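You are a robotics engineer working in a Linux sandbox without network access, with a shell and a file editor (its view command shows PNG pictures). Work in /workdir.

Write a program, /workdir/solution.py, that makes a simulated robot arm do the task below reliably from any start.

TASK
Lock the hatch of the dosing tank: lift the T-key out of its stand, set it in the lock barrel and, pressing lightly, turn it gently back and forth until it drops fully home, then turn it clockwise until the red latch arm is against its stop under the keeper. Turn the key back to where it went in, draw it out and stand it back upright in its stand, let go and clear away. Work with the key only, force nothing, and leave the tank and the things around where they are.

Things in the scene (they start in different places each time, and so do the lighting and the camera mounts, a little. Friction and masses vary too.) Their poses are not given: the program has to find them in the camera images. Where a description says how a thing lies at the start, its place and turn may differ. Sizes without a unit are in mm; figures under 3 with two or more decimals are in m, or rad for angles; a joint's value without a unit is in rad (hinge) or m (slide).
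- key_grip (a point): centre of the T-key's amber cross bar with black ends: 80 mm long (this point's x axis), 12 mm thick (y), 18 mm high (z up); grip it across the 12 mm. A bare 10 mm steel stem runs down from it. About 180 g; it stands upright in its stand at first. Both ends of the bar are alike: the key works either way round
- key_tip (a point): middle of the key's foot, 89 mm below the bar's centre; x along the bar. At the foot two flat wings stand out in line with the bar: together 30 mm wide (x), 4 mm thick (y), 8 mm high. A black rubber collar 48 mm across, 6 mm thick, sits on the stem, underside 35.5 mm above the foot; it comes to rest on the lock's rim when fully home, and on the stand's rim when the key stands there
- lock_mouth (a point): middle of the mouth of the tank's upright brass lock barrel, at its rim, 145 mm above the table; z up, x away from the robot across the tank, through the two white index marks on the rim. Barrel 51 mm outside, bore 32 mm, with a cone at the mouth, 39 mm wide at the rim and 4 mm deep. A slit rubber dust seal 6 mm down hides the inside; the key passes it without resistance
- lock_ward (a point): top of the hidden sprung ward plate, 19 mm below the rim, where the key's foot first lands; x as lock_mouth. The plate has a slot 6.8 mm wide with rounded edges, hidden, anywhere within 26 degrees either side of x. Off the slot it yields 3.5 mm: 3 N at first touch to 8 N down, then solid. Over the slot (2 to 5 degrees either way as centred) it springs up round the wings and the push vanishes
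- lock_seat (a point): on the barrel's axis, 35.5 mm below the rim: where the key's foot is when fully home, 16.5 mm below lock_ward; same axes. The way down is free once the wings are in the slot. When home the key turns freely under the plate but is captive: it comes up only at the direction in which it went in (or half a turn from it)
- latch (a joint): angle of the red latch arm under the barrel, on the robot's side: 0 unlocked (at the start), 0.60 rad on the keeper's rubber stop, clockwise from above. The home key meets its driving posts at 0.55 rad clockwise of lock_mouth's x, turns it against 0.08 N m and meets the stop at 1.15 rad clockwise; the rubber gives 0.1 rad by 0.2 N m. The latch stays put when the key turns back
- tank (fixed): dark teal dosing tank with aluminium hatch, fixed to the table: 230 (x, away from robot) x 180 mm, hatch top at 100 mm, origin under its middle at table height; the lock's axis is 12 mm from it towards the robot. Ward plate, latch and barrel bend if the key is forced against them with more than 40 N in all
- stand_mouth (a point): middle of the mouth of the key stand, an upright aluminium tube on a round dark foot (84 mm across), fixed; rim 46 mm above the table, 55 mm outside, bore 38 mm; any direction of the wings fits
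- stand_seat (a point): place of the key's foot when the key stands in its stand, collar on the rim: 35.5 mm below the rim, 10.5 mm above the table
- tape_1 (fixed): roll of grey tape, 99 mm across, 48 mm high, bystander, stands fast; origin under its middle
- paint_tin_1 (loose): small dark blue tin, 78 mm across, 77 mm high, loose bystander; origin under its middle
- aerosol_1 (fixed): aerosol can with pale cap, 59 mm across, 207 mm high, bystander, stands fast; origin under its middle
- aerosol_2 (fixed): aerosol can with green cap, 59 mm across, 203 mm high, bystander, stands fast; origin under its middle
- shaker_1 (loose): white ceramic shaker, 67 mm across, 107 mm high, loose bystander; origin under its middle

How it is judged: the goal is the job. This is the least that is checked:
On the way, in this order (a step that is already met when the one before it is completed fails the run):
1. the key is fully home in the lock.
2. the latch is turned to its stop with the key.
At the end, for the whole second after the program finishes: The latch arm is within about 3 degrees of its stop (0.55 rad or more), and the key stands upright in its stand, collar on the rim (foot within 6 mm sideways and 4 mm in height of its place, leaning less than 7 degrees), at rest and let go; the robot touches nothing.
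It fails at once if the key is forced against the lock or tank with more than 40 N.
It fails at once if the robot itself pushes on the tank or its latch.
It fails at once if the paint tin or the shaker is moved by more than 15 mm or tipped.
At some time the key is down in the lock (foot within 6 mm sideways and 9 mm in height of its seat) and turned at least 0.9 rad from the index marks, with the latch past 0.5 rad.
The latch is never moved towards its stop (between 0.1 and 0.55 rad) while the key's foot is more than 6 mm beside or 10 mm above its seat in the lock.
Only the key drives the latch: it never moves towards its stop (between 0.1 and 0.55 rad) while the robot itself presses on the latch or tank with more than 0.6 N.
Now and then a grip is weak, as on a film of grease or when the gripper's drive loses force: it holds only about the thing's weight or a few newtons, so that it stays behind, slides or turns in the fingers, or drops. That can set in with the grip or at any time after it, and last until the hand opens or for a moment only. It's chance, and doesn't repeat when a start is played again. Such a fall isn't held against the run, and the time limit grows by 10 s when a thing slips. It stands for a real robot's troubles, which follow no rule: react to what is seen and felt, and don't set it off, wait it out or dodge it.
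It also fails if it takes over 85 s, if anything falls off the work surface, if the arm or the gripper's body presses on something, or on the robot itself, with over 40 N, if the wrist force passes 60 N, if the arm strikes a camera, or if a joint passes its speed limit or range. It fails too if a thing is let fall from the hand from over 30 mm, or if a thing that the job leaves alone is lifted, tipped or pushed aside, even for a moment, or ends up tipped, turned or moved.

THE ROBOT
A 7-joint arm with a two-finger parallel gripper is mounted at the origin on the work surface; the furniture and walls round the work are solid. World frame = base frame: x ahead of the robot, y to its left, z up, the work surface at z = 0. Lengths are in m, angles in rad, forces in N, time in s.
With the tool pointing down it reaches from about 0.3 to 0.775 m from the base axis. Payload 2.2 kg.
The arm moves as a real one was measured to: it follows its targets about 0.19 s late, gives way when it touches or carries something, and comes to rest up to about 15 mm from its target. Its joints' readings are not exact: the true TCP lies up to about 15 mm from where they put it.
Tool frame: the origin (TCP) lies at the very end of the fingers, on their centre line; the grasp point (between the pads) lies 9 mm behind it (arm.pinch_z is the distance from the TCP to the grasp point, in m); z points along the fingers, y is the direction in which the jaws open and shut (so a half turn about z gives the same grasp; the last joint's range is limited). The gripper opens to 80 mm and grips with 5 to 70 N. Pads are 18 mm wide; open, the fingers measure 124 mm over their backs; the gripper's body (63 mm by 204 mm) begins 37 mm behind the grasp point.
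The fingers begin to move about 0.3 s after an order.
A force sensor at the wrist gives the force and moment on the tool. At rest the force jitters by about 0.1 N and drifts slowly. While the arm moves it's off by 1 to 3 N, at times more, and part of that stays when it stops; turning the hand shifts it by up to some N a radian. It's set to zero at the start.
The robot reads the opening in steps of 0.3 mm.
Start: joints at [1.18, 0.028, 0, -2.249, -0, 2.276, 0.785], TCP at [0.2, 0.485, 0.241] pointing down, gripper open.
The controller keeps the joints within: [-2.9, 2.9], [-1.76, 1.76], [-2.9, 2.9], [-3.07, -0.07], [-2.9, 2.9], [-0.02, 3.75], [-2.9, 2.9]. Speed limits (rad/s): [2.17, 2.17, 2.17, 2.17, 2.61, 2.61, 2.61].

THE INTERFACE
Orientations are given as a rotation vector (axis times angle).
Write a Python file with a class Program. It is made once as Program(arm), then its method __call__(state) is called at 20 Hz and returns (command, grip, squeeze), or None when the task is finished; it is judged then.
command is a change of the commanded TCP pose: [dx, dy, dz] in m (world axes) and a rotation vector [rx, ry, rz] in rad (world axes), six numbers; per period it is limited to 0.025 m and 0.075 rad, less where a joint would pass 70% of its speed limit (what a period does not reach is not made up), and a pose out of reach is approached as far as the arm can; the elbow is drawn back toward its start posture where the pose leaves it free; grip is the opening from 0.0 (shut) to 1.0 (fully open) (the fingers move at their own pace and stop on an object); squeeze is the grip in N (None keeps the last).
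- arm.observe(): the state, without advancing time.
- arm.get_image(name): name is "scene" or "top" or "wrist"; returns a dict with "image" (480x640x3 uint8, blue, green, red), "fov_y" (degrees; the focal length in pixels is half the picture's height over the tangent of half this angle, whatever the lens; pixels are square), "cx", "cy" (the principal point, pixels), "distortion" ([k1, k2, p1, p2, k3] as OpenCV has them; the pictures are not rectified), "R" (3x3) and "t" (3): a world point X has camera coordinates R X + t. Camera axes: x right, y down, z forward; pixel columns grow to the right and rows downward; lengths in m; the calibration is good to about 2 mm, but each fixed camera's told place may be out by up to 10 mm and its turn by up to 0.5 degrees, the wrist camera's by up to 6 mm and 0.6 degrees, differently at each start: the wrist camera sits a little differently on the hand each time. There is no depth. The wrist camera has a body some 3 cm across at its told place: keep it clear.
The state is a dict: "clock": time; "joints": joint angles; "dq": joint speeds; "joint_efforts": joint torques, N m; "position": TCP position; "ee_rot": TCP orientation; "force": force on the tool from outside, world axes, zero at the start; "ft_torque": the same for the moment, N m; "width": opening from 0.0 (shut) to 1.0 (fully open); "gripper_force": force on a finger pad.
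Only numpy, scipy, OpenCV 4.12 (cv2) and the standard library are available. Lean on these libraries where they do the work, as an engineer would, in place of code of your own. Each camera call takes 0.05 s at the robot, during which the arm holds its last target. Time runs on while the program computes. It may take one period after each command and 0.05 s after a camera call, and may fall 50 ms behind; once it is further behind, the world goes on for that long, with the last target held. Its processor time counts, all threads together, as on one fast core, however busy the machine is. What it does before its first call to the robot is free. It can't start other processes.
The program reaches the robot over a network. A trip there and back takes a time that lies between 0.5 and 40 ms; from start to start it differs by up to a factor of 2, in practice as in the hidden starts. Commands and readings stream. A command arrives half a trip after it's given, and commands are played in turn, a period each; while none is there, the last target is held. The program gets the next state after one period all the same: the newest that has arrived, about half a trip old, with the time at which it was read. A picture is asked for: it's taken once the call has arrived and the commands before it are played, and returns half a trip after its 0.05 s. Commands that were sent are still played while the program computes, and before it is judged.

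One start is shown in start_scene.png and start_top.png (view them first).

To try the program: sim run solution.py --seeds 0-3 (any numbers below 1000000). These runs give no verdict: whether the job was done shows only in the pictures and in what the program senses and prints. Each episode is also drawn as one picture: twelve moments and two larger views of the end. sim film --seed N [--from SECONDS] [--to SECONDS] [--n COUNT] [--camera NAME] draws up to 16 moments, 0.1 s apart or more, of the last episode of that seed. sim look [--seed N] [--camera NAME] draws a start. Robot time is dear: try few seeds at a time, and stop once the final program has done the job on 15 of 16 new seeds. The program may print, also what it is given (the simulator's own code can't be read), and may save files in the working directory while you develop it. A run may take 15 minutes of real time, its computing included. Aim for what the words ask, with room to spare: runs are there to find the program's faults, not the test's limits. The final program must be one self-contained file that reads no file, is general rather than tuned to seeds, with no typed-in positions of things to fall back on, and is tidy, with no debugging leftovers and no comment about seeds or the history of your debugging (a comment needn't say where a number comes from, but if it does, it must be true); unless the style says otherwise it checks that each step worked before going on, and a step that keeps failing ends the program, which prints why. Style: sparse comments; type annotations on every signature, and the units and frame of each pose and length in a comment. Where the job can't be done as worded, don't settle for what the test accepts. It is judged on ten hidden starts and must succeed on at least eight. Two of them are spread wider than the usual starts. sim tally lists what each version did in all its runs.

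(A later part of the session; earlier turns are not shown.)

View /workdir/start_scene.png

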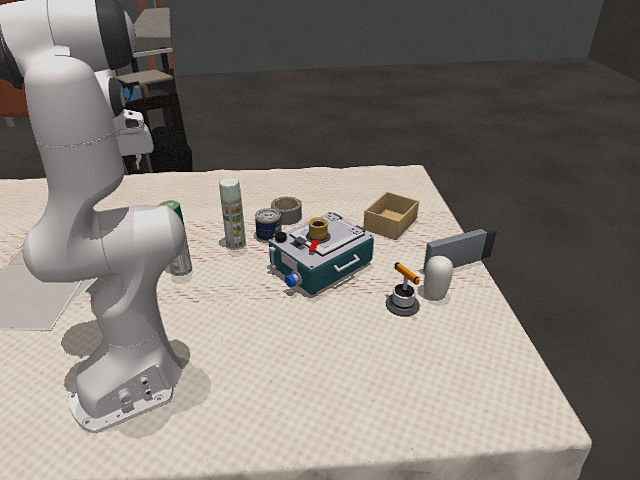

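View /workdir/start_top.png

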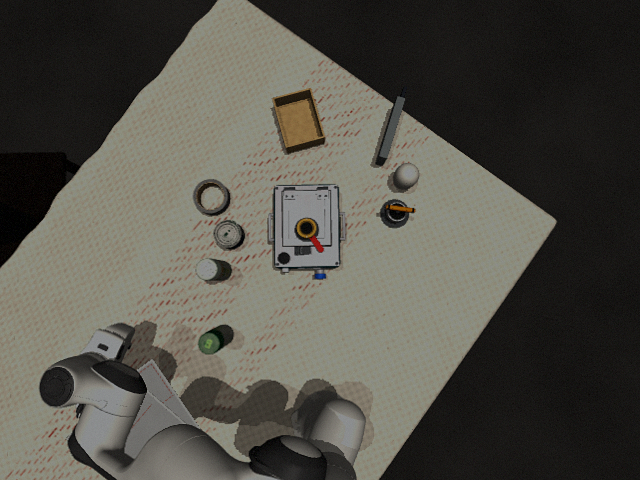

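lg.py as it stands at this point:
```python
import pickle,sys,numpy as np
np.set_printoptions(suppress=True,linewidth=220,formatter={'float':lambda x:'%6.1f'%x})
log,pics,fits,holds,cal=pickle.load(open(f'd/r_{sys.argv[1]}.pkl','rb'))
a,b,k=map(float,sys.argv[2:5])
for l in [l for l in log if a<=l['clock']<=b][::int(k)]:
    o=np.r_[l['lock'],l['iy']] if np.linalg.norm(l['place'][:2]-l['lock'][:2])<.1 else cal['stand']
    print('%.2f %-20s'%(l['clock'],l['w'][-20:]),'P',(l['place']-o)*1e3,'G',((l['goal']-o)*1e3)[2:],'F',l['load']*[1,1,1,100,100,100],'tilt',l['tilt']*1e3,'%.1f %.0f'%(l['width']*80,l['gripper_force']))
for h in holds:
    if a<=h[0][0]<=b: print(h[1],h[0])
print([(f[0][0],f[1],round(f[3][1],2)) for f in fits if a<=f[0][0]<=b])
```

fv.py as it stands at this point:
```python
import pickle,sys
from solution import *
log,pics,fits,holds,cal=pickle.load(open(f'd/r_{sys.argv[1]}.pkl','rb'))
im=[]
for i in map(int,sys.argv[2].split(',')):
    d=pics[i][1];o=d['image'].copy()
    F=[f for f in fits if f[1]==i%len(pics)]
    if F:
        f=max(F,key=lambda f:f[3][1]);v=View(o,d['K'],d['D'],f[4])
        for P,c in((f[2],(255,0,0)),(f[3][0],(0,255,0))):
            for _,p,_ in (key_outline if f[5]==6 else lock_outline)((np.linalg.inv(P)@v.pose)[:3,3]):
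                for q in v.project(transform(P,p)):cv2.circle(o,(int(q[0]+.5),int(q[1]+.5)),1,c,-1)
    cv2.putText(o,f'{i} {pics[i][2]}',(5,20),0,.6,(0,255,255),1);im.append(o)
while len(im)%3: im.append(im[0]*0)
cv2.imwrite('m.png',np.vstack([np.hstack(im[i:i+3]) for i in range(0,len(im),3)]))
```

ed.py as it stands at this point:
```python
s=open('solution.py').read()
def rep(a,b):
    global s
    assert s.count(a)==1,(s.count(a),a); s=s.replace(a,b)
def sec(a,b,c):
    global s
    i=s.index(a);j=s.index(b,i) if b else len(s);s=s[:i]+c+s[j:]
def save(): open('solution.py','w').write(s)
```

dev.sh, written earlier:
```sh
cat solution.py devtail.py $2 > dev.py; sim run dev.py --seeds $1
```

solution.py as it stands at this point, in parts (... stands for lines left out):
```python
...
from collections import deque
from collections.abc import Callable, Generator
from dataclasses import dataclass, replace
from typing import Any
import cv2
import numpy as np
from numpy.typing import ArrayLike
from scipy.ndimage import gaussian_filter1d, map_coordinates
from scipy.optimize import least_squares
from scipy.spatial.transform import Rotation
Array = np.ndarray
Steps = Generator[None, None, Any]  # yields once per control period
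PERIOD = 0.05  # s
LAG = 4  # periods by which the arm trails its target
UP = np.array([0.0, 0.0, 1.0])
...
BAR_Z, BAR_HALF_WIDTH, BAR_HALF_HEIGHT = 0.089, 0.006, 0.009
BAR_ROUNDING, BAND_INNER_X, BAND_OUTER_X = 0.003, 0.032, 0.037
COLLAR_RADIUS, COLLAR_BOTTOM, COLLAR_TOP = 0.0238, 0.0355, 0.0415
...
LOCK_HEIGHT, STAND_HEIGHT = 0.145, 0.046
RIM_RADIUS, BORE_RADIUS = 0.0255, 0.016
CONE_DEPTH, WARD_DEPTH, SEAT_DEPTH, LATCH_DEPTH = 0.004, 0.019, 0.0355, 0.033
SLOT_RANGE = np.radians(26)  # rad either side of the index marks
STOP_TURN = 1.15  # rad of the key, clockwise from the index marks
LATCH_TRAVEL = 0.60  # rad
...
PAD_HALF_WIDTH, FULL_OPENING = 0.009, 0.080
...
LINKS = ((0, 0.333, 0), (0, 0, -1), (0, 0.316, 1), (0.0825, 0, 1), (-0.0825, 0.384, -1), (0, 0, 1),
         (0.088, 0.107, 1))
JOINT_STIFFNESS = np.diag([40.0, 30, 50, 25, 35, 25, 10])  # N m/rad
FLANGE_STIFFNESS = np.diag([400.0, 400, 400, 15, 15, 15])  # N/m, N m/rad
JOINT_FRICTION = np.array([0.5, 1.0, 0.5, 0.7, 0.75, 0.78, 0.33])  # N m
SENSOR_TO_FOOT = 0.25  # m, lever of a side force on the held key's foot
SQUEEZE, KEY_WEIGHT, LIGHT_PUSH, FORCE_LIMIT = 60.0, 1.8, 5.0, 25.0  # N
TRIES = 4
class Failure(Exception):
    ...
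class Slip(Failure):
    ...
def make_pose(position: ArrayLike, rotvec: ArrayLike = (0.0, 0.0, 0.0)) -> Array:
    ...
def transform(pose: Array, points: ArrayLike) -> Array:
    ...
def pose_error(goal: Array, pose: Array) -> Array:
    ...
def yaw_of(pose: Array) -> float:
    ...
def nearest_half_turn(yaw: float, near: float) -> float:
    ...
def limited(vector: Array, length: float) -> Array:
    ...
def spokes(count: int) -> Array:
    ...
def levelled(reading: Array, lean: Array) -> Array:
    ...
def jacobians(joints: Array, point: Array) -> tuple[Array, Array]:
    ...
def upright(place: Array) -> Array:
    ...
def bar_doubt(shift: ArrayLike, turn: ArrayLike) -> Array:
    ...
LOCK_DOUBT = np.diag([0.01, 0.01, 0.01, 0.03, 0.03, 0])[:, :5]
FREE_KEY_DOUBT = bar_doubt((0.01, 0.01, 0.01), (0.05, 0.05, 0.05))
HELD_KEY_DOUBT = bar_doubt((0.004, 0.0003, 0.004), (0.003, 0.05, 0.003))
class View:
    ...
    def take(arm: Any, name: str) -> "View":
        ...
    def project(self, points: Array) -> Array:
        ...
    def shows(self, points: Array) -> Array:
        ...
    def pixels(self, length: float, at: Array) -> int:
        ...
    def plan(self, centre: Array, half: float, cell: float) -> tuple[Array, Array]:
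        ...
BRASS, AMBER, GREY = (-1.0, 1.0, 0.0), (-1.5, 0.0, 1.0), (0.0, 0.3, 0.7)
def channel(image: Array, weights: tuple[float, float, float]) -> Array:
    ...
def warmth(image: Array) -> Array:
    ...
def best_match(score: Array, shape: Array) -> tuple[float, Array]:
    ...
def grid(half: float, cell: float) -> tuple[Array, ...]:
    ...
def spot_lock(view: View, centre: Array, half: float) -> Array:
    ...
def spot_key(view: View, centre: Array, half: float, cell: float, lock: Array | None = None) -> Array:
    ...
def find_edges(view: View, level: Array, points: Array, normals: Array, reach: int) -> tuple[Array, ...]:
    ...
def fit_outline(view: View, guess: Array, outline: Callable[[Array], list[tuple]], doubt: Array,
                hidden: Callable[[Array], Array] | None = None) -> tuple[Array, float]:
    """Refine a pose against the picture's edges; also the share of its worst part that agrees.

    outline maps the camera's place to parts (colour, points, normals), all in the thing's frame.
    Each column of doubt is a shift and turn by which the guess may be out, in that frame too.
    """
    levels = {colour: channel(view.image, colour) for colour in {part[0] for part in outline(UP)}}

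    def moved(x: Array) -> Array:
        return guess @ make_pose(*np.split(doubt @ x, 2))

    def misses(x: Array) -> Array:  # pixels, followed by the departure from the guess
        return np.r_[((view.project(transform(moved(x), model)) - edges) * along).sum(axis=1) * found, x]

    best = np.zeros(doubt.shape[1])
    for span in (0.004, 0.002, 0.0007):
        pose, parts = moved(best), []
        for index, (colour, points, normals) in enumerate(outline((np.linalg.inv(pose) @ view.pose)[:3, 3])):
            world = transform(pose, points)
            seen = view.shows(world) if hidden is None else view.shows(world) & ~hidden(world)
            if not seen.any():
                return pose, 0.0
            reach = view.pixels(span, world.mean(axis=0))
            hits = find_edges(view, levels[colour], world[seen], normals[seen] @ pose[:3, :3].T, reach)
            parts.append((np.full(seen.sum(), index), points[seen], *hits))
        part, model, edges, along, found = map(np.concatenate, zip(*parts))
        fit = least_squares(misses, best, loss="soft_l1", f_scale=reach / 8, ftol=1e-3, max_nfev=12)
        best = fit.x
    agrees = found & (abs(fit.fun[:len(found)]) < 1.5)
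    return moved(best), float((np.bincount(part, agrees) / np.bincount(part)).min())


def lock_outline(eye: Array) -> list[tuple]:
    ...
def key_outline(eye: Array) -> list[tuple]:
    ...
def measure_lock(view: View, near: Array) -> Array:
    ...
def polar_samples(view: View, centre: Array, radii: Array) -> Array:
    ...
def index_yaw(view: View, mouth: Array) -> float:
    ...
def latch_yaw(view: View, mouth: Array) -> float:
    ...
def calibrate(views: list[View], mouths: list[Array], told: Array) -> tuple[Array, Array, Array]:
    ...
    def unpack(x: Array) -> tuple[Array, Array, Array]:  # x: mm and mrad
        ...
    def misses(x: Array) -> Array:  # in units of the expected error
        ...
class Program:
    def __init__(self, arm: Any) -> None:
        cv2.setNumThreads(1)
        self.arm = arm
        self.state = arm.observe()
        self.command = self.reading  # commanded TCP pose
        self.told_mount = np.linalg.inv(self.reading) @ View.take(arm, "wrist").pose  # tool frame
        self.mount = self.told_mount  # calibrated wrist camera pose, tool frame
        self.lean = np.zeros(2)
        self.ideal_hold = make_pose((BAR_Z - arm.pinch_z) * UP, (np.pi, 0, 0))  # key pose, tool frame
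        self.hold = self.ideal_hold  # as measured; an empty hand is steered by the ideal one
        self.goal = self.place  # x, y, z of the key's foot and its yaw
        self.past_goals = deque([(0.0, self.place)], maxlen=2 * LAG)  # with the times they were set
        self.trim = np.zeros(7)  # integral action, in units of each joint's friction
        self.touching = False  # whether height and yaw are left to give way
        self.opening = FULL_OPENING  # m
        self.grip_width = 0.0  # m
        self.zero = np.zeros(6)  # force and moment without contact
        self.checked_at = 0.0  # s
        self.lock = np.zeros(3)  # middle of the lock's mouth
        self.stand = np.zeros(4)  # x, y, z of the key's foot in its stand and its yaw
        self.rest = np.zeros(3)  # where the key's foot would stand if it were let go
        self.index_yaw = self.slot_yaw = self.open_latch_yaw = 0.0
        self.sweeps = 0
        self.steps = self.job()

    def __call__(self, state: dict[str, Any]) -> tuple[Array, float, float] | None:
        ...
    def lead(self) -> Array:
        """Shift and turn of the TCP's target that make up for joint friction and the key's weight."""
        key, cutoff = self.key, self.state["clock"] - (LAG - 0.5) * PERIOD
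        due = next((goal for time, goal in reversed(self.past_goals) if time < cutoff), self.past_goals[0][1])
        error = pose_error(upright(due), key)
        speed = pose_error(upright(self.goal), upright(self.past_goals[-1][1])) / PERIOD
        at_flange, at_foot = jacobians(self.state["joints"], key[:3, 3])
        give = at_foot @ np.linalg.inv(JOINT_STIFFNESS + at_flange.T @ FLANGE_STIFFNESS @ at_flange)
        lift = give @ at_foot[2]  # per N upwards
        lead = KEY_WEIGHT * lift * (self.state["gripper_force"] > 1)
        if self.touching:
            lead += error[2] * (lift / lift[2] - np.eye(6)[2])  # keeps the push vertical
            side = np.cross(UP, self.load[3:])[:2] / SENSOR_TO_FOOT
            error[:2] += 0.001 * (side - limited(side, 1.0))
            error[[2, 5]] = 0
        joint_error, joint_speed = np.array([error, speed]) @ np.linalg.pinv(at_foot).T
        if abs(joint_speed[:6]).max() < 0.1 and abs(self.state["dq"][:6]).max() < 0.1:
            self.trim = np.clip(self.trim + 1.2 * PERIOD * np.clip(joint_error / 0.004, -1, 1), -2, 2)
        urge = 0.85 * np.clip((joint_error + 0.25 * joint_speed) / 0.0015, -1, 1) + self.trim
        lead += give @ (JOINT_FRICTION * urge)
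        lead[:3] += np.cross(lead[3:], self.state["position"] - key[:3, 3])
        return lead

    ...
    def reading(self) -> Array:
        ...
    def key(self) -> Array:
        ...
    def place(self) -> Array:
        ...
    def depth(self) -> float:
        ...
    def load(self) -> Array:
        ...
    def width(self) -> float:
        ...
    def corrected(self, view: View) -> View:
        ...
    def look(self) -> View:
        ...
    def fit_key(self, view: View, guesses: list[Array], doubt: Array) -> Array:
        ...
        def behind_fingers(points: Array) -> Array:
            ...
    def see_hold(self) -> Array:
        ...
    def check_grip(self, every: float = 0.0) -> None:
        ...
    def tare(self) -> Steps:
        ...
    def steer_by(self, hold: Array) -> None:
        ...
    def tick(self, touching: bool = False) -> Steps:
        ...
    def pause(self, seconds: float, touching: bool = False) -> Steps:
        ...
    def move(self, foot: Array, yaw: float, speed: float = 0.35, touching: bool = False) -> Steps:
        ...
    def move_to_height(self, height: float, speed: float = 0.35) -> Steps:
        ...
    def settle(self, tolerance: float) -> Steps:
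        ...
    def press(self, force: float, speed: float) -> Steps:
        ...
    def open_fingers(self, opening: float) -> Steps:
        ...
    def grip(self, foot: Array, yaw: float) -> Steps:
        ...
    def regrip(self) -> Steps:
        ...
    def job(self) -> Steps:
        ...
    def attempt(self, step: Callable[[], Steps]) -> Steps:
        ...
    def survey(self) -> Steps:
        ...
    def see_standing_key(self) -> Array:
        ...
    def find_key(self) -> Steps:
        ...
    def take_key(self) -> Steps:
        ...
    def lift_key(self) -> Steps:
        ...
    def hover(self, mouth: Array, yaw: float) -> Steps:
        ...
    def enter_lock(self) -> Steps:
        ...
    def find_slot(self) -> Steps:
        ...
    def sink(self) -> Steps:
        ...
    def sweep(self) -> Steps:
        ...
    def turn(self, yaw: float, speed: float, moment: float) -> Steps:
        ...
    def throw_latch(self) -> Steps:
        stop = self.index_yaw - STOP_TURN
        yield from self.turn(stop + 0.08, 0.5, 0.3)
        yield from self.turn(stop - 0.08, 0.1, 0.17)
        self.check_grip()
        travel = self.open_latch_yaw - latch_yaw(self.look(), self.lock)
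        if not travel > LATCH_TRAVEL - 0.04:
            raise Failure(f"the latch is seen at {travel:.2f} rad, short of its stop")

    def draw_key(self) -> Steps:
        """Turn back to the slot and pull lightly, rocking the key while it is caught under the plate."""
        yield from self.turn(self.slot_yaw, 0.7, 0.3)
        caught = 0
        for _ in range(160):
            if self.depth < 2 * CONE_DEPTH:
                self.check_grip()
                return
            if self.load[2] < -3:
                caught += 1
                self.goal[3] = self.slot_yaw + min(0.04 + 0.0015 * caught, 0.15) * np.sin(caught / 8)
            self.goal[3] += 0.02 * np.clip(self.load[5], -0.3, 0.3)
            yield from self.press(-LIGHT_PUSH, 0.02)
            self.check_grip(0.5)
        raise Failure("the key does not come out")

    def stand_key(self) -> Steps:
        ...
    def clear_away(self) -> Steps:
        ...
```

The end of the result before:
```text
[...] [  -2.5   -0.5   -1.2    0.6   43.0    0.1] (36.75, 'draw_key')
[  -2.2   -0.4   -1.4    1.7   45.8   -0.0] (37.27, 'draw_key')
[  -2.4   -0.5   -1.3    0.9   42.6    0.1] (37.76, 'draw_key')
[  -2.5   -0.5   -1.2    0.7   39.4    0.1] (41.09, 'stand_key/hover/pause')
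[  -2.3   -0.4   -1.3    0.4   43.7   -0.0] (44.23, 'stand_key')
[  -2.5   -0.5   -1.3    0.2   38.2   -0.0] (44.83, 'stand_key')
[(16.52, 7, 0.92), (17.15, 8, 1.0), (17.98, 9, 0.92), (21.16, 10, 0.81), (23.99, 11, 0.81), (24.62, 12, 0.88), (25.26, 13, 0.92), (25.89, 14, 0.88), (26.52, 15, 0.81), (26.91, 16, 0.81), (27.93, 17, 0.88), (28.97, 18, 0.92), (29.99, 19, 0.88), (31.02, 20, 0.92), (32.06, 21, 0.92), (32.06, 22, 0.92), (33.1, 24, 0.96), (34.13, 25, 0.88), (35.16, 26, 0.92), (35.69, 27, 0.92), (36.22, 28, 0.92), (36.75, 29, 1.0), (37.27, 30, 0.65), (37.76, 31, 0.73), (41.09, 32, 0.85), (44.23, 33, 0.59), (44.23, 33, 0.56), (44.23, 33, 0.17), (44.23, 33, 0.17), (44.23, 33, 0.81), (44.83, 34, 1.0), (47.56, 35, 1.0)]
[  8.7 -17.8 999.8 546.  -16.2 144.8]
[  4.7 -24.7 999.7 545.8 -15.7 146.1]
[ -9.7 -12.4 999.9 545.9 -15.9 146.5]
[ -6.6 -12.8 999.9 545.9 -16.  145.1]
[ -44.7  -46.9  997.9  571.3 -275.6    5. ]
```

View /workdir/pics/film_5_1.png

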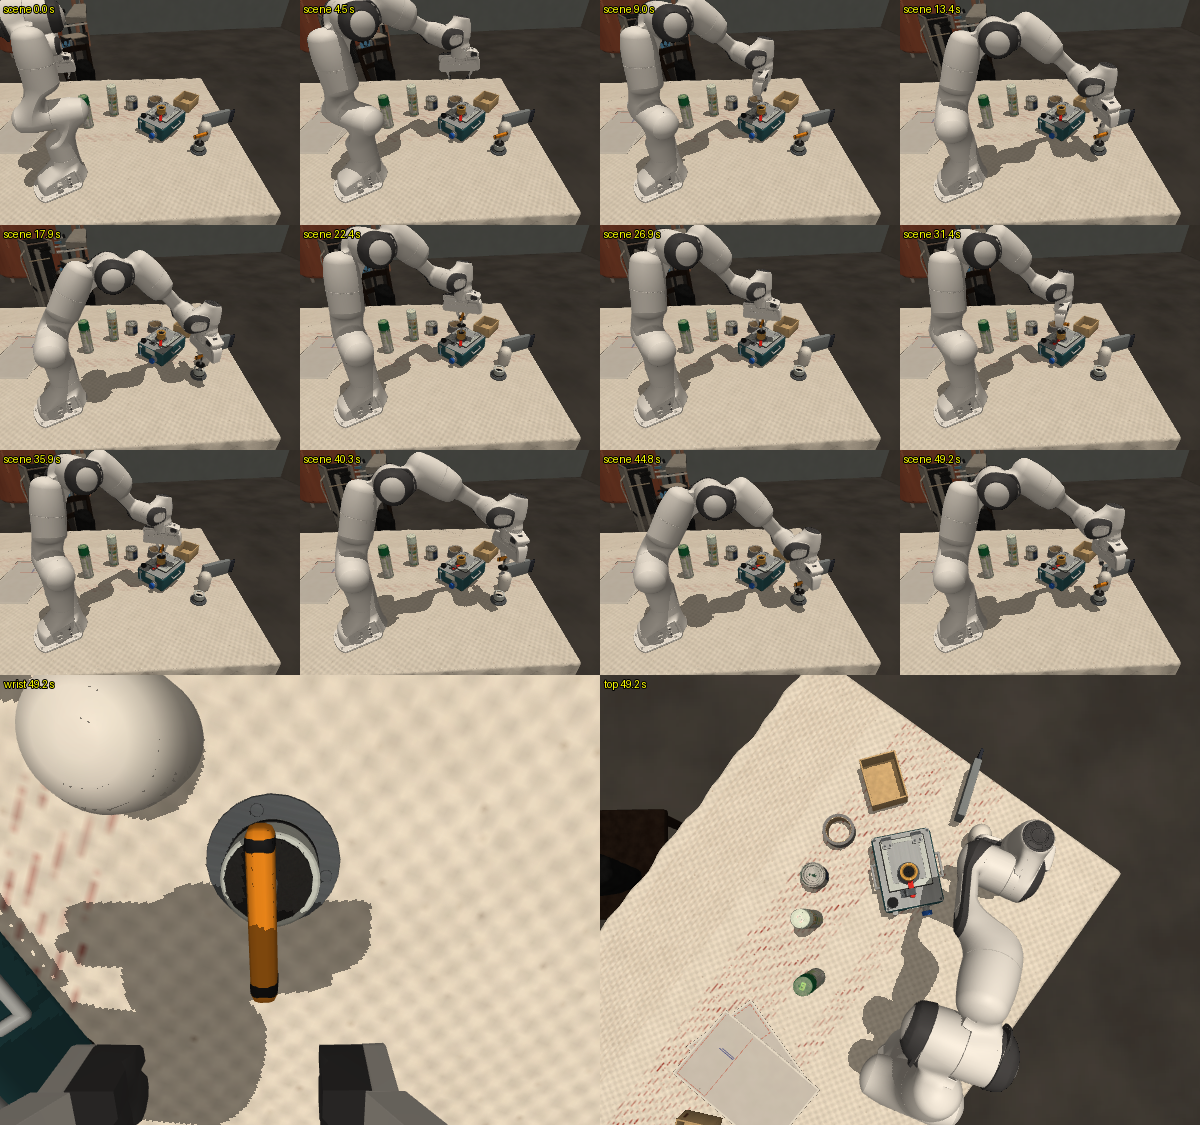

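```bash
cd /workdir; python3 lg.py 6150 31.5 32.8 1 | cut -c1-150; python3 fv.py 6150 2,3,4,5,6,23,30,33,35
```

View /workdir/m.png

```text
31.51 throw_latch/turn     P [   0.0   -0.4  -35.8 -1127.5] G [ -39.2 -1156.7] F [  -0.2    2.2    2.1   34.7  -27.4    6.8] tilt [   0.1   -0.5] 11.3
31.56 throw_latch/turn     P [   0.0   -0.4  -35.8 -1132.2] G [ -39.1 -1161.7] F [   0.1    2.2    2.1   34.8  -27.4    7.2] tilt [   0.3   -0.4] 11.3
31.61 throw_latch/turn     P [   0.1   -0.4  -35.8 -1137.1] G [ -39.0 -1166.7] F [  -0.2    2.1    1.9   33.7  -27.0    7.3] tilt [   0.4   -0.3] 11.3
31.66 throw_latch/turn     P [   0.1   -0.4  -35.8 -1142.0] G [ -39.0 -1171.7] F [  -0.1    2.1    1.6   35.2  -26.2    7.6] tilt [   0.5   -0.2] 11.3
31.71 throw_latch/turn     P [   0.1   -0.4  -35.8 -1146.9] G [ -39.0 -1176.7] F [  -0.2    2.4    1.4   33.8  -27.5    7.7] tilt [   0.7   -0.1] 11.3
31.76 throw_latch/turn     P [   0.1   -0.4  -35.8 -1152.0] G [ -39.0 -1181.7] F [   0.0    2.3    1.6   29.6  -27.0    7.3] tilt [   0.8   -0.2] 11.3
31.81 throw_latch/turn     P [   0.1   -0.3  -35.8 -1157.2] G [ -39.0 -1186.7] F [  -0.3    1.8    1.3   20.7  -26.9    6.5] tilt [   1.0   -0.6] 11.3
31.86 throw_latch/turn     P [   0.1   -0.2  -35.8 -1162.5] G [ -39.0 -1191.7] F [  -0.6    1.3    1.5   12.3  -26.2    6.6] tilt [   1.1   -1.0] 11.3
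31.91 throw_latch/turn     P [   0.1   -0.1  -35.8 -1167.5] G [ -39.1 -1196.7] F [  -0.1    1.7    1.3   10.9  -25.1    5.8] tilt [   1.3   -1.2] 11.3
31.96 throw_latch/turn     P [   0.1   -0.1  -35.8 -1172.4] G [ -39.1 -1201.7] F [  -0.5    1.7    1.2   11.6  -19.2    7.7] tilt [   1.3   -1.1] 11.3
32.01 throw_latch/turn     P [   0.2   -0.1  -35.8 -1177.0] G [ -39.3 -1206.7] F [  -0.7    1.5    0.8   11.8  -16.1   12.0] tilt [   1.1   -1.0] 11.3
32.06 throw_latch/turn     P [   0.3   -0.1  -35.8 -1181.2] G [ -39.3 -1211.7] F [  -0.7    1.6    1.5   14.8   -9.1   15.6] tilt [   0.9   -0.9] 11.3
32.11 draw_key/turn        P [   0.4   -0.1  -35.8 -1185.1] G [ -39.1 -1206.7] F [  -1.2    1.9    2.4   21.1    1.2   19.4] tilt [   0.6   -0.8] 11.3
32.40 draw_key/turn        P [   0.5   -0.1  -35.8 -1198.7] G [ -38.9 -1196.7] F [  -1.3    1.8    2.7   20.8    7.6   32.5] tilt [   0.4   -0.5] 11.3
32.45 draw_key/turn        P [   0.5   -0.1  -35.8 -1199.0] G [ -38.6 -1181.7] F [  -1.4    1.9    2.6   21.5    7.2   33.0] tilt [   0.4   -0.5] 11.3
32.50 draw_key/turn        P [   0.5   -0.1  -35.8 -1198.9] G [ -38.4 -1161.7] F [  -1.3    1.7    2.6   17.8    7.1   33.0] tilt [   0.5   -0.5] 11.3
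32.55 draw_key/turn        P [   0.5   -0.1  -35.8 -1197.9] G [ -38.2 -1136.7] F [  -1.5    1.5    2.8   11.0    7.9   29.4] tilt [   0.4   -0.5] 11.3
32.60 draw_key/turn        P [   0.5   -0.1  -35.8 -1194.1] G [ -37.9 -1106.7] F [  -1.7    1.3    2.8    9.5   16.1   24.5] tilt [   0.3   -0.7] 11.3
32.65 draw_key/turn        P [   0.5   -0.1  -35.8 -1187.1] G [ -37.7 -1071.7] F [  -2.0    1.3    2.9   10.6   23.1   15.0] tilt [   0.1   -1.0] 11.3
32.70 draw_key/turn        P [   0.4   -0.2  -35.8 -1176.5] G [ -37.4 -1036.7] F [  -2.0    1.4    2.8   12.6   16.7    4.9] tilt [  -0.2   -1.4] 11.3
32.75 draw_key/turn        P [   0.4   -0.2  -35.8 -1161.9] G [ -37.2 -1001.7] F [  -2.1    1.1    2.5   10.3   12.8   -3.7] tilt [  -0.7   -2.1] 11.3
32.80 draw_key/turn        P [   0.4   -0.2  -35.8 -1142.6] G [ -37.2 -966.7] F [  -1.6    1.2    1.7   -7.3    9.0   -4.7] tilt [  -1.3   -3.0] 11.3 
[  -2.6   -0.6   -1.2   -0.9   35.6   -0.7] (32.06, 'throw_latch/turn')
[  -2.5   -0.6   -1.3   -1.5   35.5   -1.3] (32.06, 'throw_latch/turn')
[(32.06, 21, 0.92), (32.06, 22, 0.92)]
```

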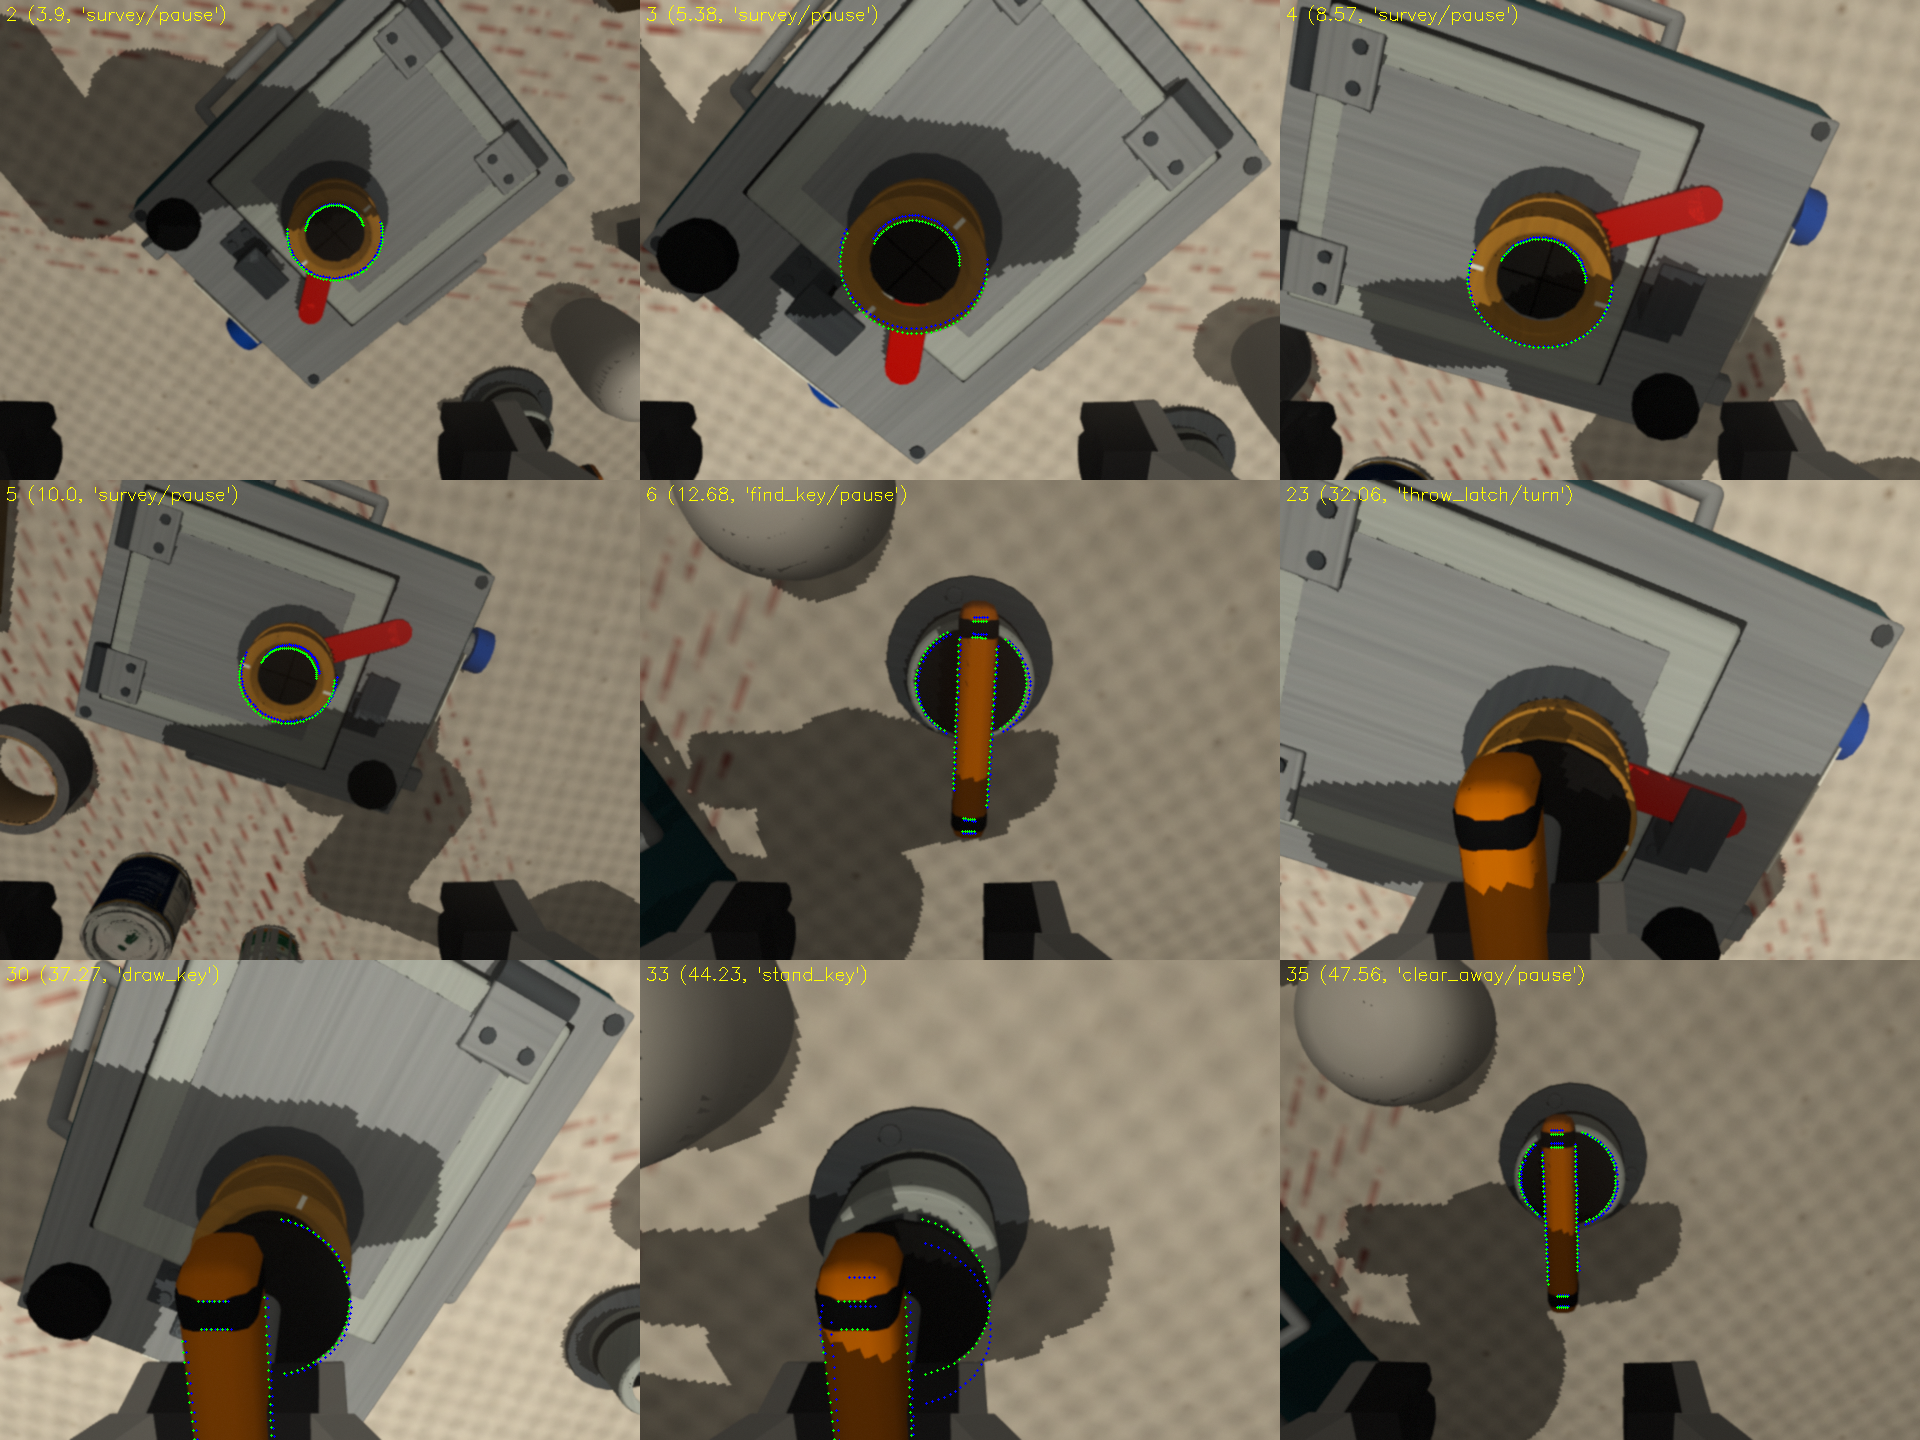

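```bash
cd /workdir; python3 - <<'E'
from ed import *
rep("    return moved(best), float((np.bincount(part, agrees) / np.bincount(part)).min())",
"""    expected = np.maximum(np.bincount(part, found), 0.6 * np.bincount(part))  # some edges lack contrast
    return moved(best), float((np.bincount(part, agrees) / expected).min())""")
rep("""            error[:2] += 0.001 * (side - limited(side, 1.0))
""","""            self.dodge += 0.1 * (0.001 * (side - limited(side, 1.0)) - self.dodge)
            error[:2] += self.dodge
""")
rep("            error[[2, 5]] = 0\n","            error[[2, 5]] = 0\n        else:\n            self.dodge = np.zeros(2)\n")
rep("        self.touching = False ","        self.dodge = np.zeros(2)  # m that the foot gives way to side forces\n        self.touching = False ")
rep("""        yield from self.turn(stop + 0.08, 0.5, 0.3)
        yield from self.turn(stop - 0.08, 0.1, 0.17)
""","""        yield from self.turn(stop + 0.04, 0.5, 0.22)
        yield from self.turn(stop - 0.09, 0.05, 0.15)
        self.goal[3] = self.place[3] + 0.015
        yield from self.pause(0.2, touching=True)
""")
rep("self.turn(self.slot_yaw, 0.7, 0.3)","self.turn(self.slot_yaw, 0.7, 0.22)")
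import ed; ed.s=ed.s.replace('self.dodge','self.side_give')
save()
E
sh dev.sh 2-5
```

```text
seed 2: ran (51.05 s, 0.23 s of it while the program computed)
  peaks (forces smoothed over 0.04 s; joint_speed as a share of its limit): {'wrist_N': 7.08, 'joint_speed': 0.53}
  printed:
       latch 3.626
       latch 3.015
    The hatch is locked and the key is back in its stand.
    d/r_3264.pkl mount [ 5.  -0.5  2.4  5.4 -1.3  1. ] lean [0.043 0.004] lock [0.542 0.027 0.143] iy -0.17 stand [ 0.405 -0.168  0.006 -1.693]
       slot -0.06 sweeps 0 maxturn 1.180 maxload [2.62 1.84 6.01 0.39 0.72 0.19] dz -1.7 minagree 0.62 end [ 0.9 -0.7 -1.1] [-0.011  0.007]
       {'survey': 0.1, 'find_key': 10.0, 'take_key': 13.6, 'lift_key': 15.8, 'enter_lock': 17.3, 'find_slot': 24.6, 'throw_latch': 30.0, 'draw_key': 34.3, 'stand_key': 39.3, 'clear_away': 47.4, '': 49.5}
seed 3: ran (54.41 s, 0.3 s of it while the program computed)
  peaks (forces smoothed over 0.04 s; joint_speed as a share of its limit): {'wrist_N': 3.85, 'joint_speed': 0.53}
  printed:
       latch 3.822
       latch 3.238
    The hatch is locked and the key is back in its stand.
    d/r_1912.pkl mount [-0.2 -0.6  6.  -2.1  0.4 -0.2] lean [0.042 0.004] lock [ 0.558 -0.051  0.143] iy 0.03 stand [ 0.488 -0.311  0.007 -1.927]
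       slot 0.45 sweeps 0 maxturn 1.181 maxload [2.39 1.77 5.47 0.51 0.7  0.2 ] dz -1.5 minagree 0.76 end [ 0.4 -2.1 -1.4] [-0.009  0.012]
       {'survey': 0.1, 'find_key': 10.2, 'take_key': 13.9, 'lift_key': 16.0, 'enter_lock': 17.5, 'find_slot': 26.0, 'throw_latch': 29.1, 'draw_key': 34.6, 'stand_key': 39.9, 'clear_away': 50.7, '': 52.9}
seed 4: ran (49.83 s, 0.23 s of it while the program computed)
  peaks (forces smoothed over 0.04 s; joint_speed as a share of its limit): {'wrist_N': 5.09, 'joint_speed': 0.53}
  printed:
       latch 3.622
       latch 3.024
    The hatch is locked and the key is back in its stand.
    d/r_3310.pkl mount [-0.3  0.  -2.5  1.5 -0.5 -0.2] lean [0.04  0.006] lock [ 0.545 -0.063  0.143] iy -0.16 stand [ 0.406 -0.277  0.006 -1.469]
       slot 0.10 sweeps 0 maxturn 1.180 maxload [2.91 2.33 5.24 0.45 0.62 0.16] dz -1.5 minagree 0.86 end [ 1.1 -0.8 -0.2] [-0.023  0.006]
       {'survey': 0.1, 'find_key': 10.3, 'take_key': 13.9, 'lift_key': 16.0, 'enter_lock': 17.4, 'find_slot': 24.5, 'throw_latch': 28.8, 'draw_key': 33.3, 'stand_key': 38.6, 'clear_away': 46.2, '': 48.3}
seed 5: ran (52.52 s, 0.26 s of it while the program computed)
  peaks (forces smoothed over 0.04 s; joint_speed as a share of its limit): {'wrist_N': 4.23, 'joint_speed': 0.53}
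  printed:
       latch 3.691
       latch 3.098
    The hatch is locked and the key is back in its stand.
    d/r_8706.pkl mount [-3.5 -1.2 -0.1  4.  -2.4  0. ] lean [0.041 0.004] lock [ 0.507 -0.01   0.143] iy -0.09 stand [ 0.481 -0.408  0.008 -0.186]
       slot 0.26 sweeps 0 maxturn 1.182 maxload [2.44 1.99 5.85 0.53 0.75 0.2 ] dz -1.2 minagree 0.59 end [ 1.   0.4 -1.4] [-0.032 -0.002]
       {'survey': 0.1, 'find_key': 10.1, 'take_key': 14.3, 'lift_key': 16.3, 'enter_lock': 17.9, 'find_slot': 24.8, 'throw_latch': 28.7, 'draw_key': 33.8, 'stand_key': 39.2, 'clear_away': 48.8, '': 51.0}
seed 2 drawn, picture: /workdir/pics/film_9_2.png
seed 3 drawn, picture: /workdir/pics/film_9_3.png
seed 4 drawn, picture: /workdir/pics/film_9_4.png
seed 5 drawn, picture: /workdir/pics/film_9_5.png
4 run
```

```bash
cd /workdir; python3 lg.py 3264 23.2 34.6 3 | cut -c1-150 | grep -v '^\['; python3 lg.py 1912 25 29 6 | cut -c1-150| grep -v '^\['
```

```text
23.20 enter_lock           P [   1.6   -0.2    3.7  444.2] G [   3.5  453.8] F [   0.0    0.2   -0.0   -0.1    3.4   -0.2] tilt [  -0.4   -9.4] 11.3 6
23.35 enter_lock           P [   1.3   -0.3    3.5  444.2] G [   1.3  453.8] F [   0.0    0.1    0.3   -0.1    2.3   -0.7] tilt [  -1.1   -9.2] 11.3 6
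23.50 enter_lock           P [   1.4   -0.6    2.1  443.7] G [  -1.0  453.8] F [  -0.2   -0.2    0.4   -0.8    1.3   -0.3] tilt [  -4.3   -9.2] 11.3 6
23.65 enter_lock           P [  -0.1   -0.8    0.1  443.7] G [  -3.3  453.8] F [   0.3    0.2   -0.2   -0.7    1.2   -0.7] tilt [  -2.5   -8.8] 11.3 6
23.80 enter_lock           P [  -1.3   -0.7   -1.1  444.1] G [  -5.5  453.8] F [   0.4   -0.1    0.2    0.4   -2.4   -1.1] tilt [  -0.1   -8.5] 11.3 6
23.95 enter_lock           P [  -1.7   -0.7   -2.3  444.4] G [  -7.8  453.8] F [  -0.0   -0.0    0.2    0.1    0.8    0.1] tilt [   2.0   -8.2] 11.3 6
24.10 enter_lock           P [  -2.4   -0.7   -4.6  444.5] G [ -10.0  453.8] F [   0.3   -0.1   -0.0    2.1   -2.1   -0.2] tilt [   5.9   -7.9] 11.3 6
24.25 enter_lock           P [  -1.1   -0.5   -6.6  444.8] G [ -12.3  453.8] F [   0.9    0.2    0.5    6.8  -14.8   -0.0] tilt [   3.3   -8.2] 11.3 6
24.40 enter_lock           P [   0.1   -0.3   -7.9  445.0] G [ -14.1  453.8] F [   0.3   -0.2    0.2    4.9   -5.1   -0.2] tilt [   0.5   -8.4] 11.3 6
24.55 enter_lock           P [   0.2   -0.5  -11.1  444.7] G [ -16.4  453.8] F [   0.7   -0.0   -0.0    3.8   -8.3   -0.1] tilt [   1.5   -8.4] 11.3 6
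24.79 find_slot/sink       P [   0.5   -0.6  -16.1  444.6] G [ -18.2  453.6] F [   0.2   -0.2   -0.3    0.7   -2.5   -0.2] tilt [   2.0   -8.6] 11.3 6
24.94 find_slot/sink       P [   0.6   -0.6  -17.7  444.6] G [ -20.0  453.7] F [   0.3    0.0   -0.4    0.1   -1.0   -0.3] tilt [   1.2   -8.6] 11.3 6
25.09 find_slot/sink       P [   0.8   -0.6  -18.8  444.4] G [ -21.8  453.7] F [   0.1   -0.4   -0.2    0.9   -0.2   -0.6] tilt [  -1.8   -8.8] 11.3 6
25.24 find_slot/sink       P [   0.6   -0.7  -20.4  444.4] G [ -23.6  453.9] F [   0.6   -0.0   -0.4    3.1   -3.0    0.1] tilt [  -3.3   -8.8] 11.3 6
25.48 find_slot/sink       P [   0.6   -0.6  -20.9  444.6] G [ -25.4  453.9] F [  -0.2   -0.0    1.5    1.4    6.5    0.1] tilt [  -3.9   -8.6] 11.3 6
25.63 find_slot/sink       P [   0.6   -0.6  -21.0  444.7] G [ -27.2  453.8] F [   0.0   -0.1    1.8    0.8    6.2   -0.1] tilt [  -3.9   -8.5] 11.3 6
25.78 find_slot/sink       P [   0.5   -0.7  -21.1  444.7] G [ -28.8  453.9] F [   0.0    0.2    2.6    1.5    6.9   -0.5] tilt [  -3.7   -8.3] 11.3 6
25.93 find_slot/sink       P [   0.3   -0.7  -21.7  444.8] G [ -30.0  453.8] F [   0.4   -0.2    3.2    0.6   -1.1    0.1] tilt [  -2.6   -8.1] 11.3 6
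26.18 find_slot/sink       P [   0.3   -0.7  -22.2  445.0] G [ -30.7  454.0] F [   0.1   -0.3    4.0    0.5    3.4    1.0] tilt [  -1.8   -7.8] 11.3 6
26.32 find_slot/sweep      P [   0.2   -0.7  -22.4  445.0] G [ -31.1  424.2] F [   0.1   -0.0    4.4    0.7   -2.5    0.9] tilt [  -1.2   -7.7] 11.3 6
26.48 find_slot/sweep      P [  -0.2   -1.0  -22.1  436.2] G [ -31.7  394.2] F [   1.1    0.3    3.8   20.5  -20.1    0.5] tilt [   3.3   -6.8] 11.3 6
26.62 find_slot/sweep      P [  -0.1   -0.8  -22.5  412.9] G [ -32.2  364.2] F [   0.3    0.4    4.3   22.1   -7.5    0.4] tilt [   5.3   -5.7] 11.3 6
26.77 find_slot/sweep      P [  -0.1   -0.6  -22.5  385.1] G [ -32.6  334.2] F [   0.3    0.7    4.7   29.0   -6.6   -0.5] tilt [   5.7   -4.4] 11.3 6
26.93 find_slot/sweep      P [  -0.2   -0.5  -22.6  356.2] G [ -32.8  304.2] F [  -0.1    0.9    4.5   30.5   -8.0   -0.2] tilt [   6.1   -3.3] 11.3 6
27.17 find_slot/sweep      P [  -0.3   -0.7  -22.9  312.4] G [ -33.0  274.2] F [   0.3    0.8    4.9   32.9   -5.1    0.4] tilt [   5.8   -1.7] 11.3 6
27.32 find_slot/sweep      P [  -0.2   -0.7  -23.0  293.4] G [ -33.1  244.2] F [   0.2    1.1    5.0   32.9   -2.9    0.3] tilt [   4.3   -1.2] 11.3 6
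27.47 find_slot/sweep      P [  -0.2   -0.8  -23.1  267.0] G [ -33.1  214.2] F [   0.0    0.7    5.0   32.4   -2.5    0.8] tilt [   1.5   -0.7] 11.3 6
27.62 find_slot/sweep      P [  -0.1   -0.8  -23.3  237.7] G [ -33.2  184.2] F [  -0.3    0.6    4.9   23.9    0.7    1.0] tilt [  -0.5   -1.2] 11.3 6
27.77 find_slot/sweep      P [  -0.2   -0.8  -23.3  206.6] G [ -33.2  154.2] F [   1.1   -0.1    3.8   -4.9  -26.1    2.5] tilt [   0.3   -3.3] 11.3 6
27.92 find_slot/sweep      P [  -0.1   -2.2  -23.3  175.2] G [ -33.8  124.2] F [   1.2    0.5    4.0   18.4  -30.4   -3.7] tilt [   0.8   -1.9] 11.3 6
28.16 find_slot/sweep      P [   0.2   -2.3  -23.5  128.7] G [ -34.3   94.2] F [   0.8    0.1    3.9    9.1  -16.8   -0.3] tilt [   0.5   -0.3] 11.3 6
28.31 find_slot/sweep      P [   0.4   -2.3  -23.6  110.6] G [ -34.7   64.2] F [   0.4    0.1    4.5    7.4   -6.4    0.8] tilt [   0.1   -0.1] 11.3 6
28.46 find_slot/sweep      P [   0.3   -2.0  -23.8   84.4] G [ -34.9   34.2] F [   1.1   -0.1    4.6   -1.6  -10.8    0.4] tilt [   1.2   -2.8] 11.3 6
28.61 find_slot/sweep      P [   0.0   -2.3  -24.0   55.7] G [ -35.2    4.2] F [   1.2    0.4    4.5   10.3  -15.2   -0.1] tilt [   2.2   -2.2] 11.3 6
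28.76 find_slot/sweep      P [   0.4   -2.1  -24.6   26.3] G [ -35.0  -25.8] F [   0.6    0.4    5.5    4.9    0.2    0.8] tilt [  -0.7   -1.4] 11.3 6
28.91 find_slot/sweep      P [   0.3   -2.1  -24.8   -3.1] G [ -34.4  -55.8] F [   0.4    0.4    5.9    6.4   -2.9    0.1] tilt [  -0.6   -0.7] 11.3 6
29.06 find_slot/sink       P [   0.3   -2.0  -24.6  -33.0] G [ -34.9  -53.0] F [   1.1    0.4    0.5   20.6  -19.6   -0.3] tilt [  -0.2   -0.3] 11.3 6
29.30 find_slot/sink       P [  -0.4   -0.5  -27.4  -59.0] G [ -36.7  -54.8] F [   1.5    0.8    0.3   35.1  -45.8   -3.9] tilt [  -0.4   -2.6] 11.3 6
29.45 find_slot/sink       P [  -0.4   -0.0  -31.3  -58.3] G [ -38.5  -56.0] F [   1.7    0.5    0.3   13.1  -43.9   -1.1] tilt [  -1.3   -2.8] 11.3 6
29.60 find_slot/sink       P [  -0.3   -0.5  -34.3  -59.3] G [ -40.3  -56.2] F [   0.8   -0.3    0.1   -2.5  -30.0    0.1] tilt [  -0.0   -2.6] 11.3 6
29.75 find_slot/sink       P [  -0.3   -1.3  -36.9  -60.5] G [ -42.1  -56.4] F [   0.6   -0.2   -0.1   -4.5  -25.1   -0.4] tilt [   1.5   -2.3] 11.3 6
29.99 find_slot/sink       P [  -0.2   -1.3  -37.2  -60.5] G [ -42.6  -56.5] F [  -1.2   -0.5    4.1   -4.8   19.8    0.3] tilt [   1.6   -2.3] 11.3 6
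30.23 throw_latch/turn     P [  -0.2   -1.3  -35.5  -60.5] G [ -40.1  -86.5] F [  -1.4   -0.3    4.0   -4.7   20.4   -0.5] tilt [   1.6   -2.3] 11.3 6
30.38 throw_latch/turn     P [  -0.2   -1.3  -35.5  -67.7] G [ -39.5 -156.5] F [  -0.5    0.3    2.3   12.2    2.2    2.6] tilt [   1.7   -2.1] 11.3 6
30.53 throw_latch/turn     P [  -0.3   -0.8  -35.5 -106.6] G [ -39.3 -231.5] F [   0.4    0.9    1.1   15.7  -20.6    2.1] tilt [   2.7   -3.6] 11.3 6
30.68 throw_latch/turn     P [  -0.4   -0.3  -35.4 -171.0] G [ -39.5 -306.5] F [   0.1    0.6    1.3   14.1  -21.2    1.8] tilt [   4.4   -5.0] 11.3 6
30.83 throw_latch/turn     P [   0.9    0.0  -35.5 -241.7] G [ -38.9 -381.5] F [  -1.6    1.0    3.7   28.6   27.5    1.3] tilt [   0.4   -3.5] 11.3 6
30.98 throw_latch/turn     P [   0.7    0.6  -35.5 -314.5] G [ -38.6 -456.5] F [   0.1    0.6    1.7   26.4  -15.8    1.9] tilt [   1.0   -1.7] 11.3 6
31.23 throw_latch/turn     P [   0.1    0.1  -35.5 -435.8] G [ -38.6 -531.5] F [   0.1    0.5    1.9   24.7    0.2    0.1] tilt [   2.2   -4.3] 11.3 6
31.38 throw_latch/turn     P [   0.7    0.6  -35.6 -482.5] G [ -38.5 -606.5] F [   0.7    1.0    1.7   21.0  -18.3    2.0] tilt [  -3.6   -6.8] 11.3 6
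31.52 throw_latch/turn     P [   0.4    0.4  -35.6 -545.2] G [ -38.4 -681.5] F [   0.4    1.2    1.6   17.2  -13.0    2.6] tilt [  -1.7   -5.4] 11.3 6
31.68 throw_latch/turn     P [   0.3    0.3  -35.6 -614.2] G [ -38.2 -756.5] F [   0.2    0.9    2.2   17.6  -11.1   11.4] tilt [   0.3   -4.4] 11.3 6
31.82 throw_latch/turn     P [   0.2    0.2  -35.6 -687.0] G [ -38.3 -831.5] F [   0.7    1.0    0.9   20.9  -18.3   11.6] tilt [   2.5   -3.6] 11.3 6
31.98 throw_latch/turn     P [   0.7    0.2  -35.6 -761.4] G [ -38.4 -906.5] F [  -0.6    1.3    2.5   29.1   14.2   14.2] tilt [   1.6   -3.2] 11.3 6
32.12 throw_latch/turn     P [   0.4    0.2  -35.6 -835.9] G [ -38.1 -981.5] F [  -0.1    0.6    1.0   17.5   -9.0   10.2] tilt [  -0.8   -3.3] 11.3 6
32.37 throw_latch/turn     P [  -0.5   -0.0  -35.6 -936.7] G [ -38.8 -1038.2] F [   2.6    1.3   -0.9   26.1  -71.6    9.1] tilt [   2.7   -3.2] 11.3 
32.52 throw_latch/turn     P [   1.0    0.2  -35.6 -987.7] G [ -38.7 -1081.9] F [  -1.2    1.2    2.8   20.1   26.7   12.0] tilt [  -2.0   -3.7] 11.3 
32.67 throw_latch/turn     P [   1.1    0.3  -35.6 -1038.2] G [ -38.1 -1111.7] F [  -1.4    1.0    2.0   16.8   31.0   11.3] tilt [  -1.1   -3.9] 11.3
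32.82 throw_latch/turn     P [   0.5    0.1  -35.6 -1079.6] G [ -38.2 -1129.4] F [   0.2    1.0    1.0   19.6   -8.4    9.7] tilt [   0.5   -4.2] 11.3
32.97 throw_latch/turn     P [  -0.2    0.1  -35.6 -1109.1] G [ -38.9 -1138.1] F [   1.2    1.3   -0.1   23.4  -44.3    7.2] tilt [   1.0   -4.6] 11.3
33.12 throw_latch/turn     P [   0.9    0.3  -35.7 -1126.5] G [ -38.3 -1145.6] F [  -0.7    1.3    2.3   23.3   14.6   11.4] tilt [  -3.5   -5.1] 11.3
33.36 throw_latch/turn     P [   0.9    0.3  -35.6 -1140.8] G [ -38.2 -1153.1] F [  -0.6    1.1    1.4   18.7   13.7   10.2] tilt [  -3.1   -5.2] 11.3
33.51 throw_latch/turn     P [   0.8    0.3  -35.7 -1146.1] G [ -38.0 -1160.6] F [  -0.5    1.1    1.7   19.0    9.0   11.2] tilt [  -2.8   -5.3] 11.3
33.66 throw_latch/turn     P [   0.7    0.3  -35.7 -1153.0] G [ -37.6 -1168.1] F [  -0.1    1.1    2.4   19.3    1.7   12.3] tilt [  -2.3   -5.3] 11.3
33.81 throw_latch/turn     P [   0.3    0.3  -35.6 -1160.6] G [ -37.8 -1175.6] F [   0.6    0.9    0.4   14.5  -19.3    9.8] tilt [  -1.0   -5.4] 11.3
33.96 throw_latch/turn     P [   0.2    0.3  -35.6 -1168.5] G [ -38.3 -1183.1] F [   0.7    0.5    0.6   14.1  -24.6   11.5] tilt [  -0.5   -5.4] 11.3
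34.11 throw_latch/pause    P [   0.2    0.3  -35.6 -1175.1] G [ -38.7 -1160.1] F [   1.1    0.8    0.6   14.2  -26.7   16.3] tilt [  -0.3   -5.5] 11.3
34.26 throw_latch/pause    P [   0.2    0.3  -35.7 -1179.6] G [ -38.7 -1160.1] F [   0.9    0.9    0.6   14.6  -26.3   17.0] tilt [  -0.1   -5.6] 11.3
34.59 draw_key/turn        P [   0.2    0.3  -35.6 -1176.4] G [ -39.3 -1130.1] F [   0.7    0.8    0.4    7.6  -19.9   15.5] tilt [  -0.2   -5.6] 11.3
25.02 enter_lock           P [  -1.4   -1.3    1.9  444.7] G [  -4.0  453.8] F [   0.0    0.4    0.2    1.0   -3.1    0.0] tilt [   3.9   -5.5] 11.3 6
25.32 enter_lock           P [  -2.3   -1.3   -3.1  445.3] G [  -8.5  453.8] F [   0.1   -0.1    0.2   -0.3   -3.3   -1.0] tilt [   7.6   -5.4] 11.3 6
25.62 enter_lock           P [   0.3   -0.9   -7.1  446.4] G [ -12.9  453.8] F [   0.5    0.2    1.6    7.6   -3.4   -0.8] tilt [  -1.2   -5.1] 11.3 6
25.92 enter_lock           P [   0.2   -0.8  -11.5  447.0] G [ -17.2  453.8] F [   1.0    0.4    0.4   13.0  -23.4   -0.3] tilt [  -2.0   -4.9] 11.3 6
26.29 find_slot/sink       P [   0.3   -0.6  -16.3  447.7] G [ -20.8  454.0] F [   0.8    0.6    0.1   13.8  -20.7   -0.1] tilt [   0.9   -4.9] 11.3 6
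26.59 find_slot/sink       P [   0.3   -0.8  -19.3  447.8] G [ -24.4  453.7] F [   1.1    0.5    0.3   15.3  -24.5    0.2] tilt [  -1.6   -4.5] 11.3 6
26.98 find_slot/sink       P [  -0.0   -0.4  -22.6  448.8] G [ -28.0  453.9] F [   1.3    0.3    0.5   17.3  -32.4   -0.4] tilt [  -1.0   -4.3] 11.3 6
27.27 find_slot/sink       P [  -0.0   -0.5  -25.5  449.0] G [ -31.6  453.7] F [   1.0    0.5    0.4   17.8  -34.9   -0.4] tilt [   0.8   -4.1] 11.3 6
27.66 find_slot/sink       P [   0.2   -0.5  -29.5  449.3] G [ -35.2  453.4] F [   1.0    0.2    0.2   18.5  -30.5    0.2] tilt [   1.4   -4.0] 11.3 6
28.03 find_slot/sink       P [   0.3   -0.5  -34.1  449.7] G [ -38.8  453.0] F [   0.9    0.6    0.1   18.1  -28.9   -0.3] tilt [  -1.8   -3.9] 11.3 6
28.33 find_slot/sink       P [   0.3   -0.6  -36.5  449.9] G [ -42.4  452.7] F [   1.2    0.4    0.4   18.7  -31.5   -0.1] tilt [  -0.5   -3.8] 11.3 6
28.72 find_slot/sink       P [   0.3   -0.7  -36.9  449.9] G [ -44.5  453.2] F [   0.1    0.5    3.1   21.1   -6.3    0.4] tilt [  -0.3   -3.2] 11.3 6
```

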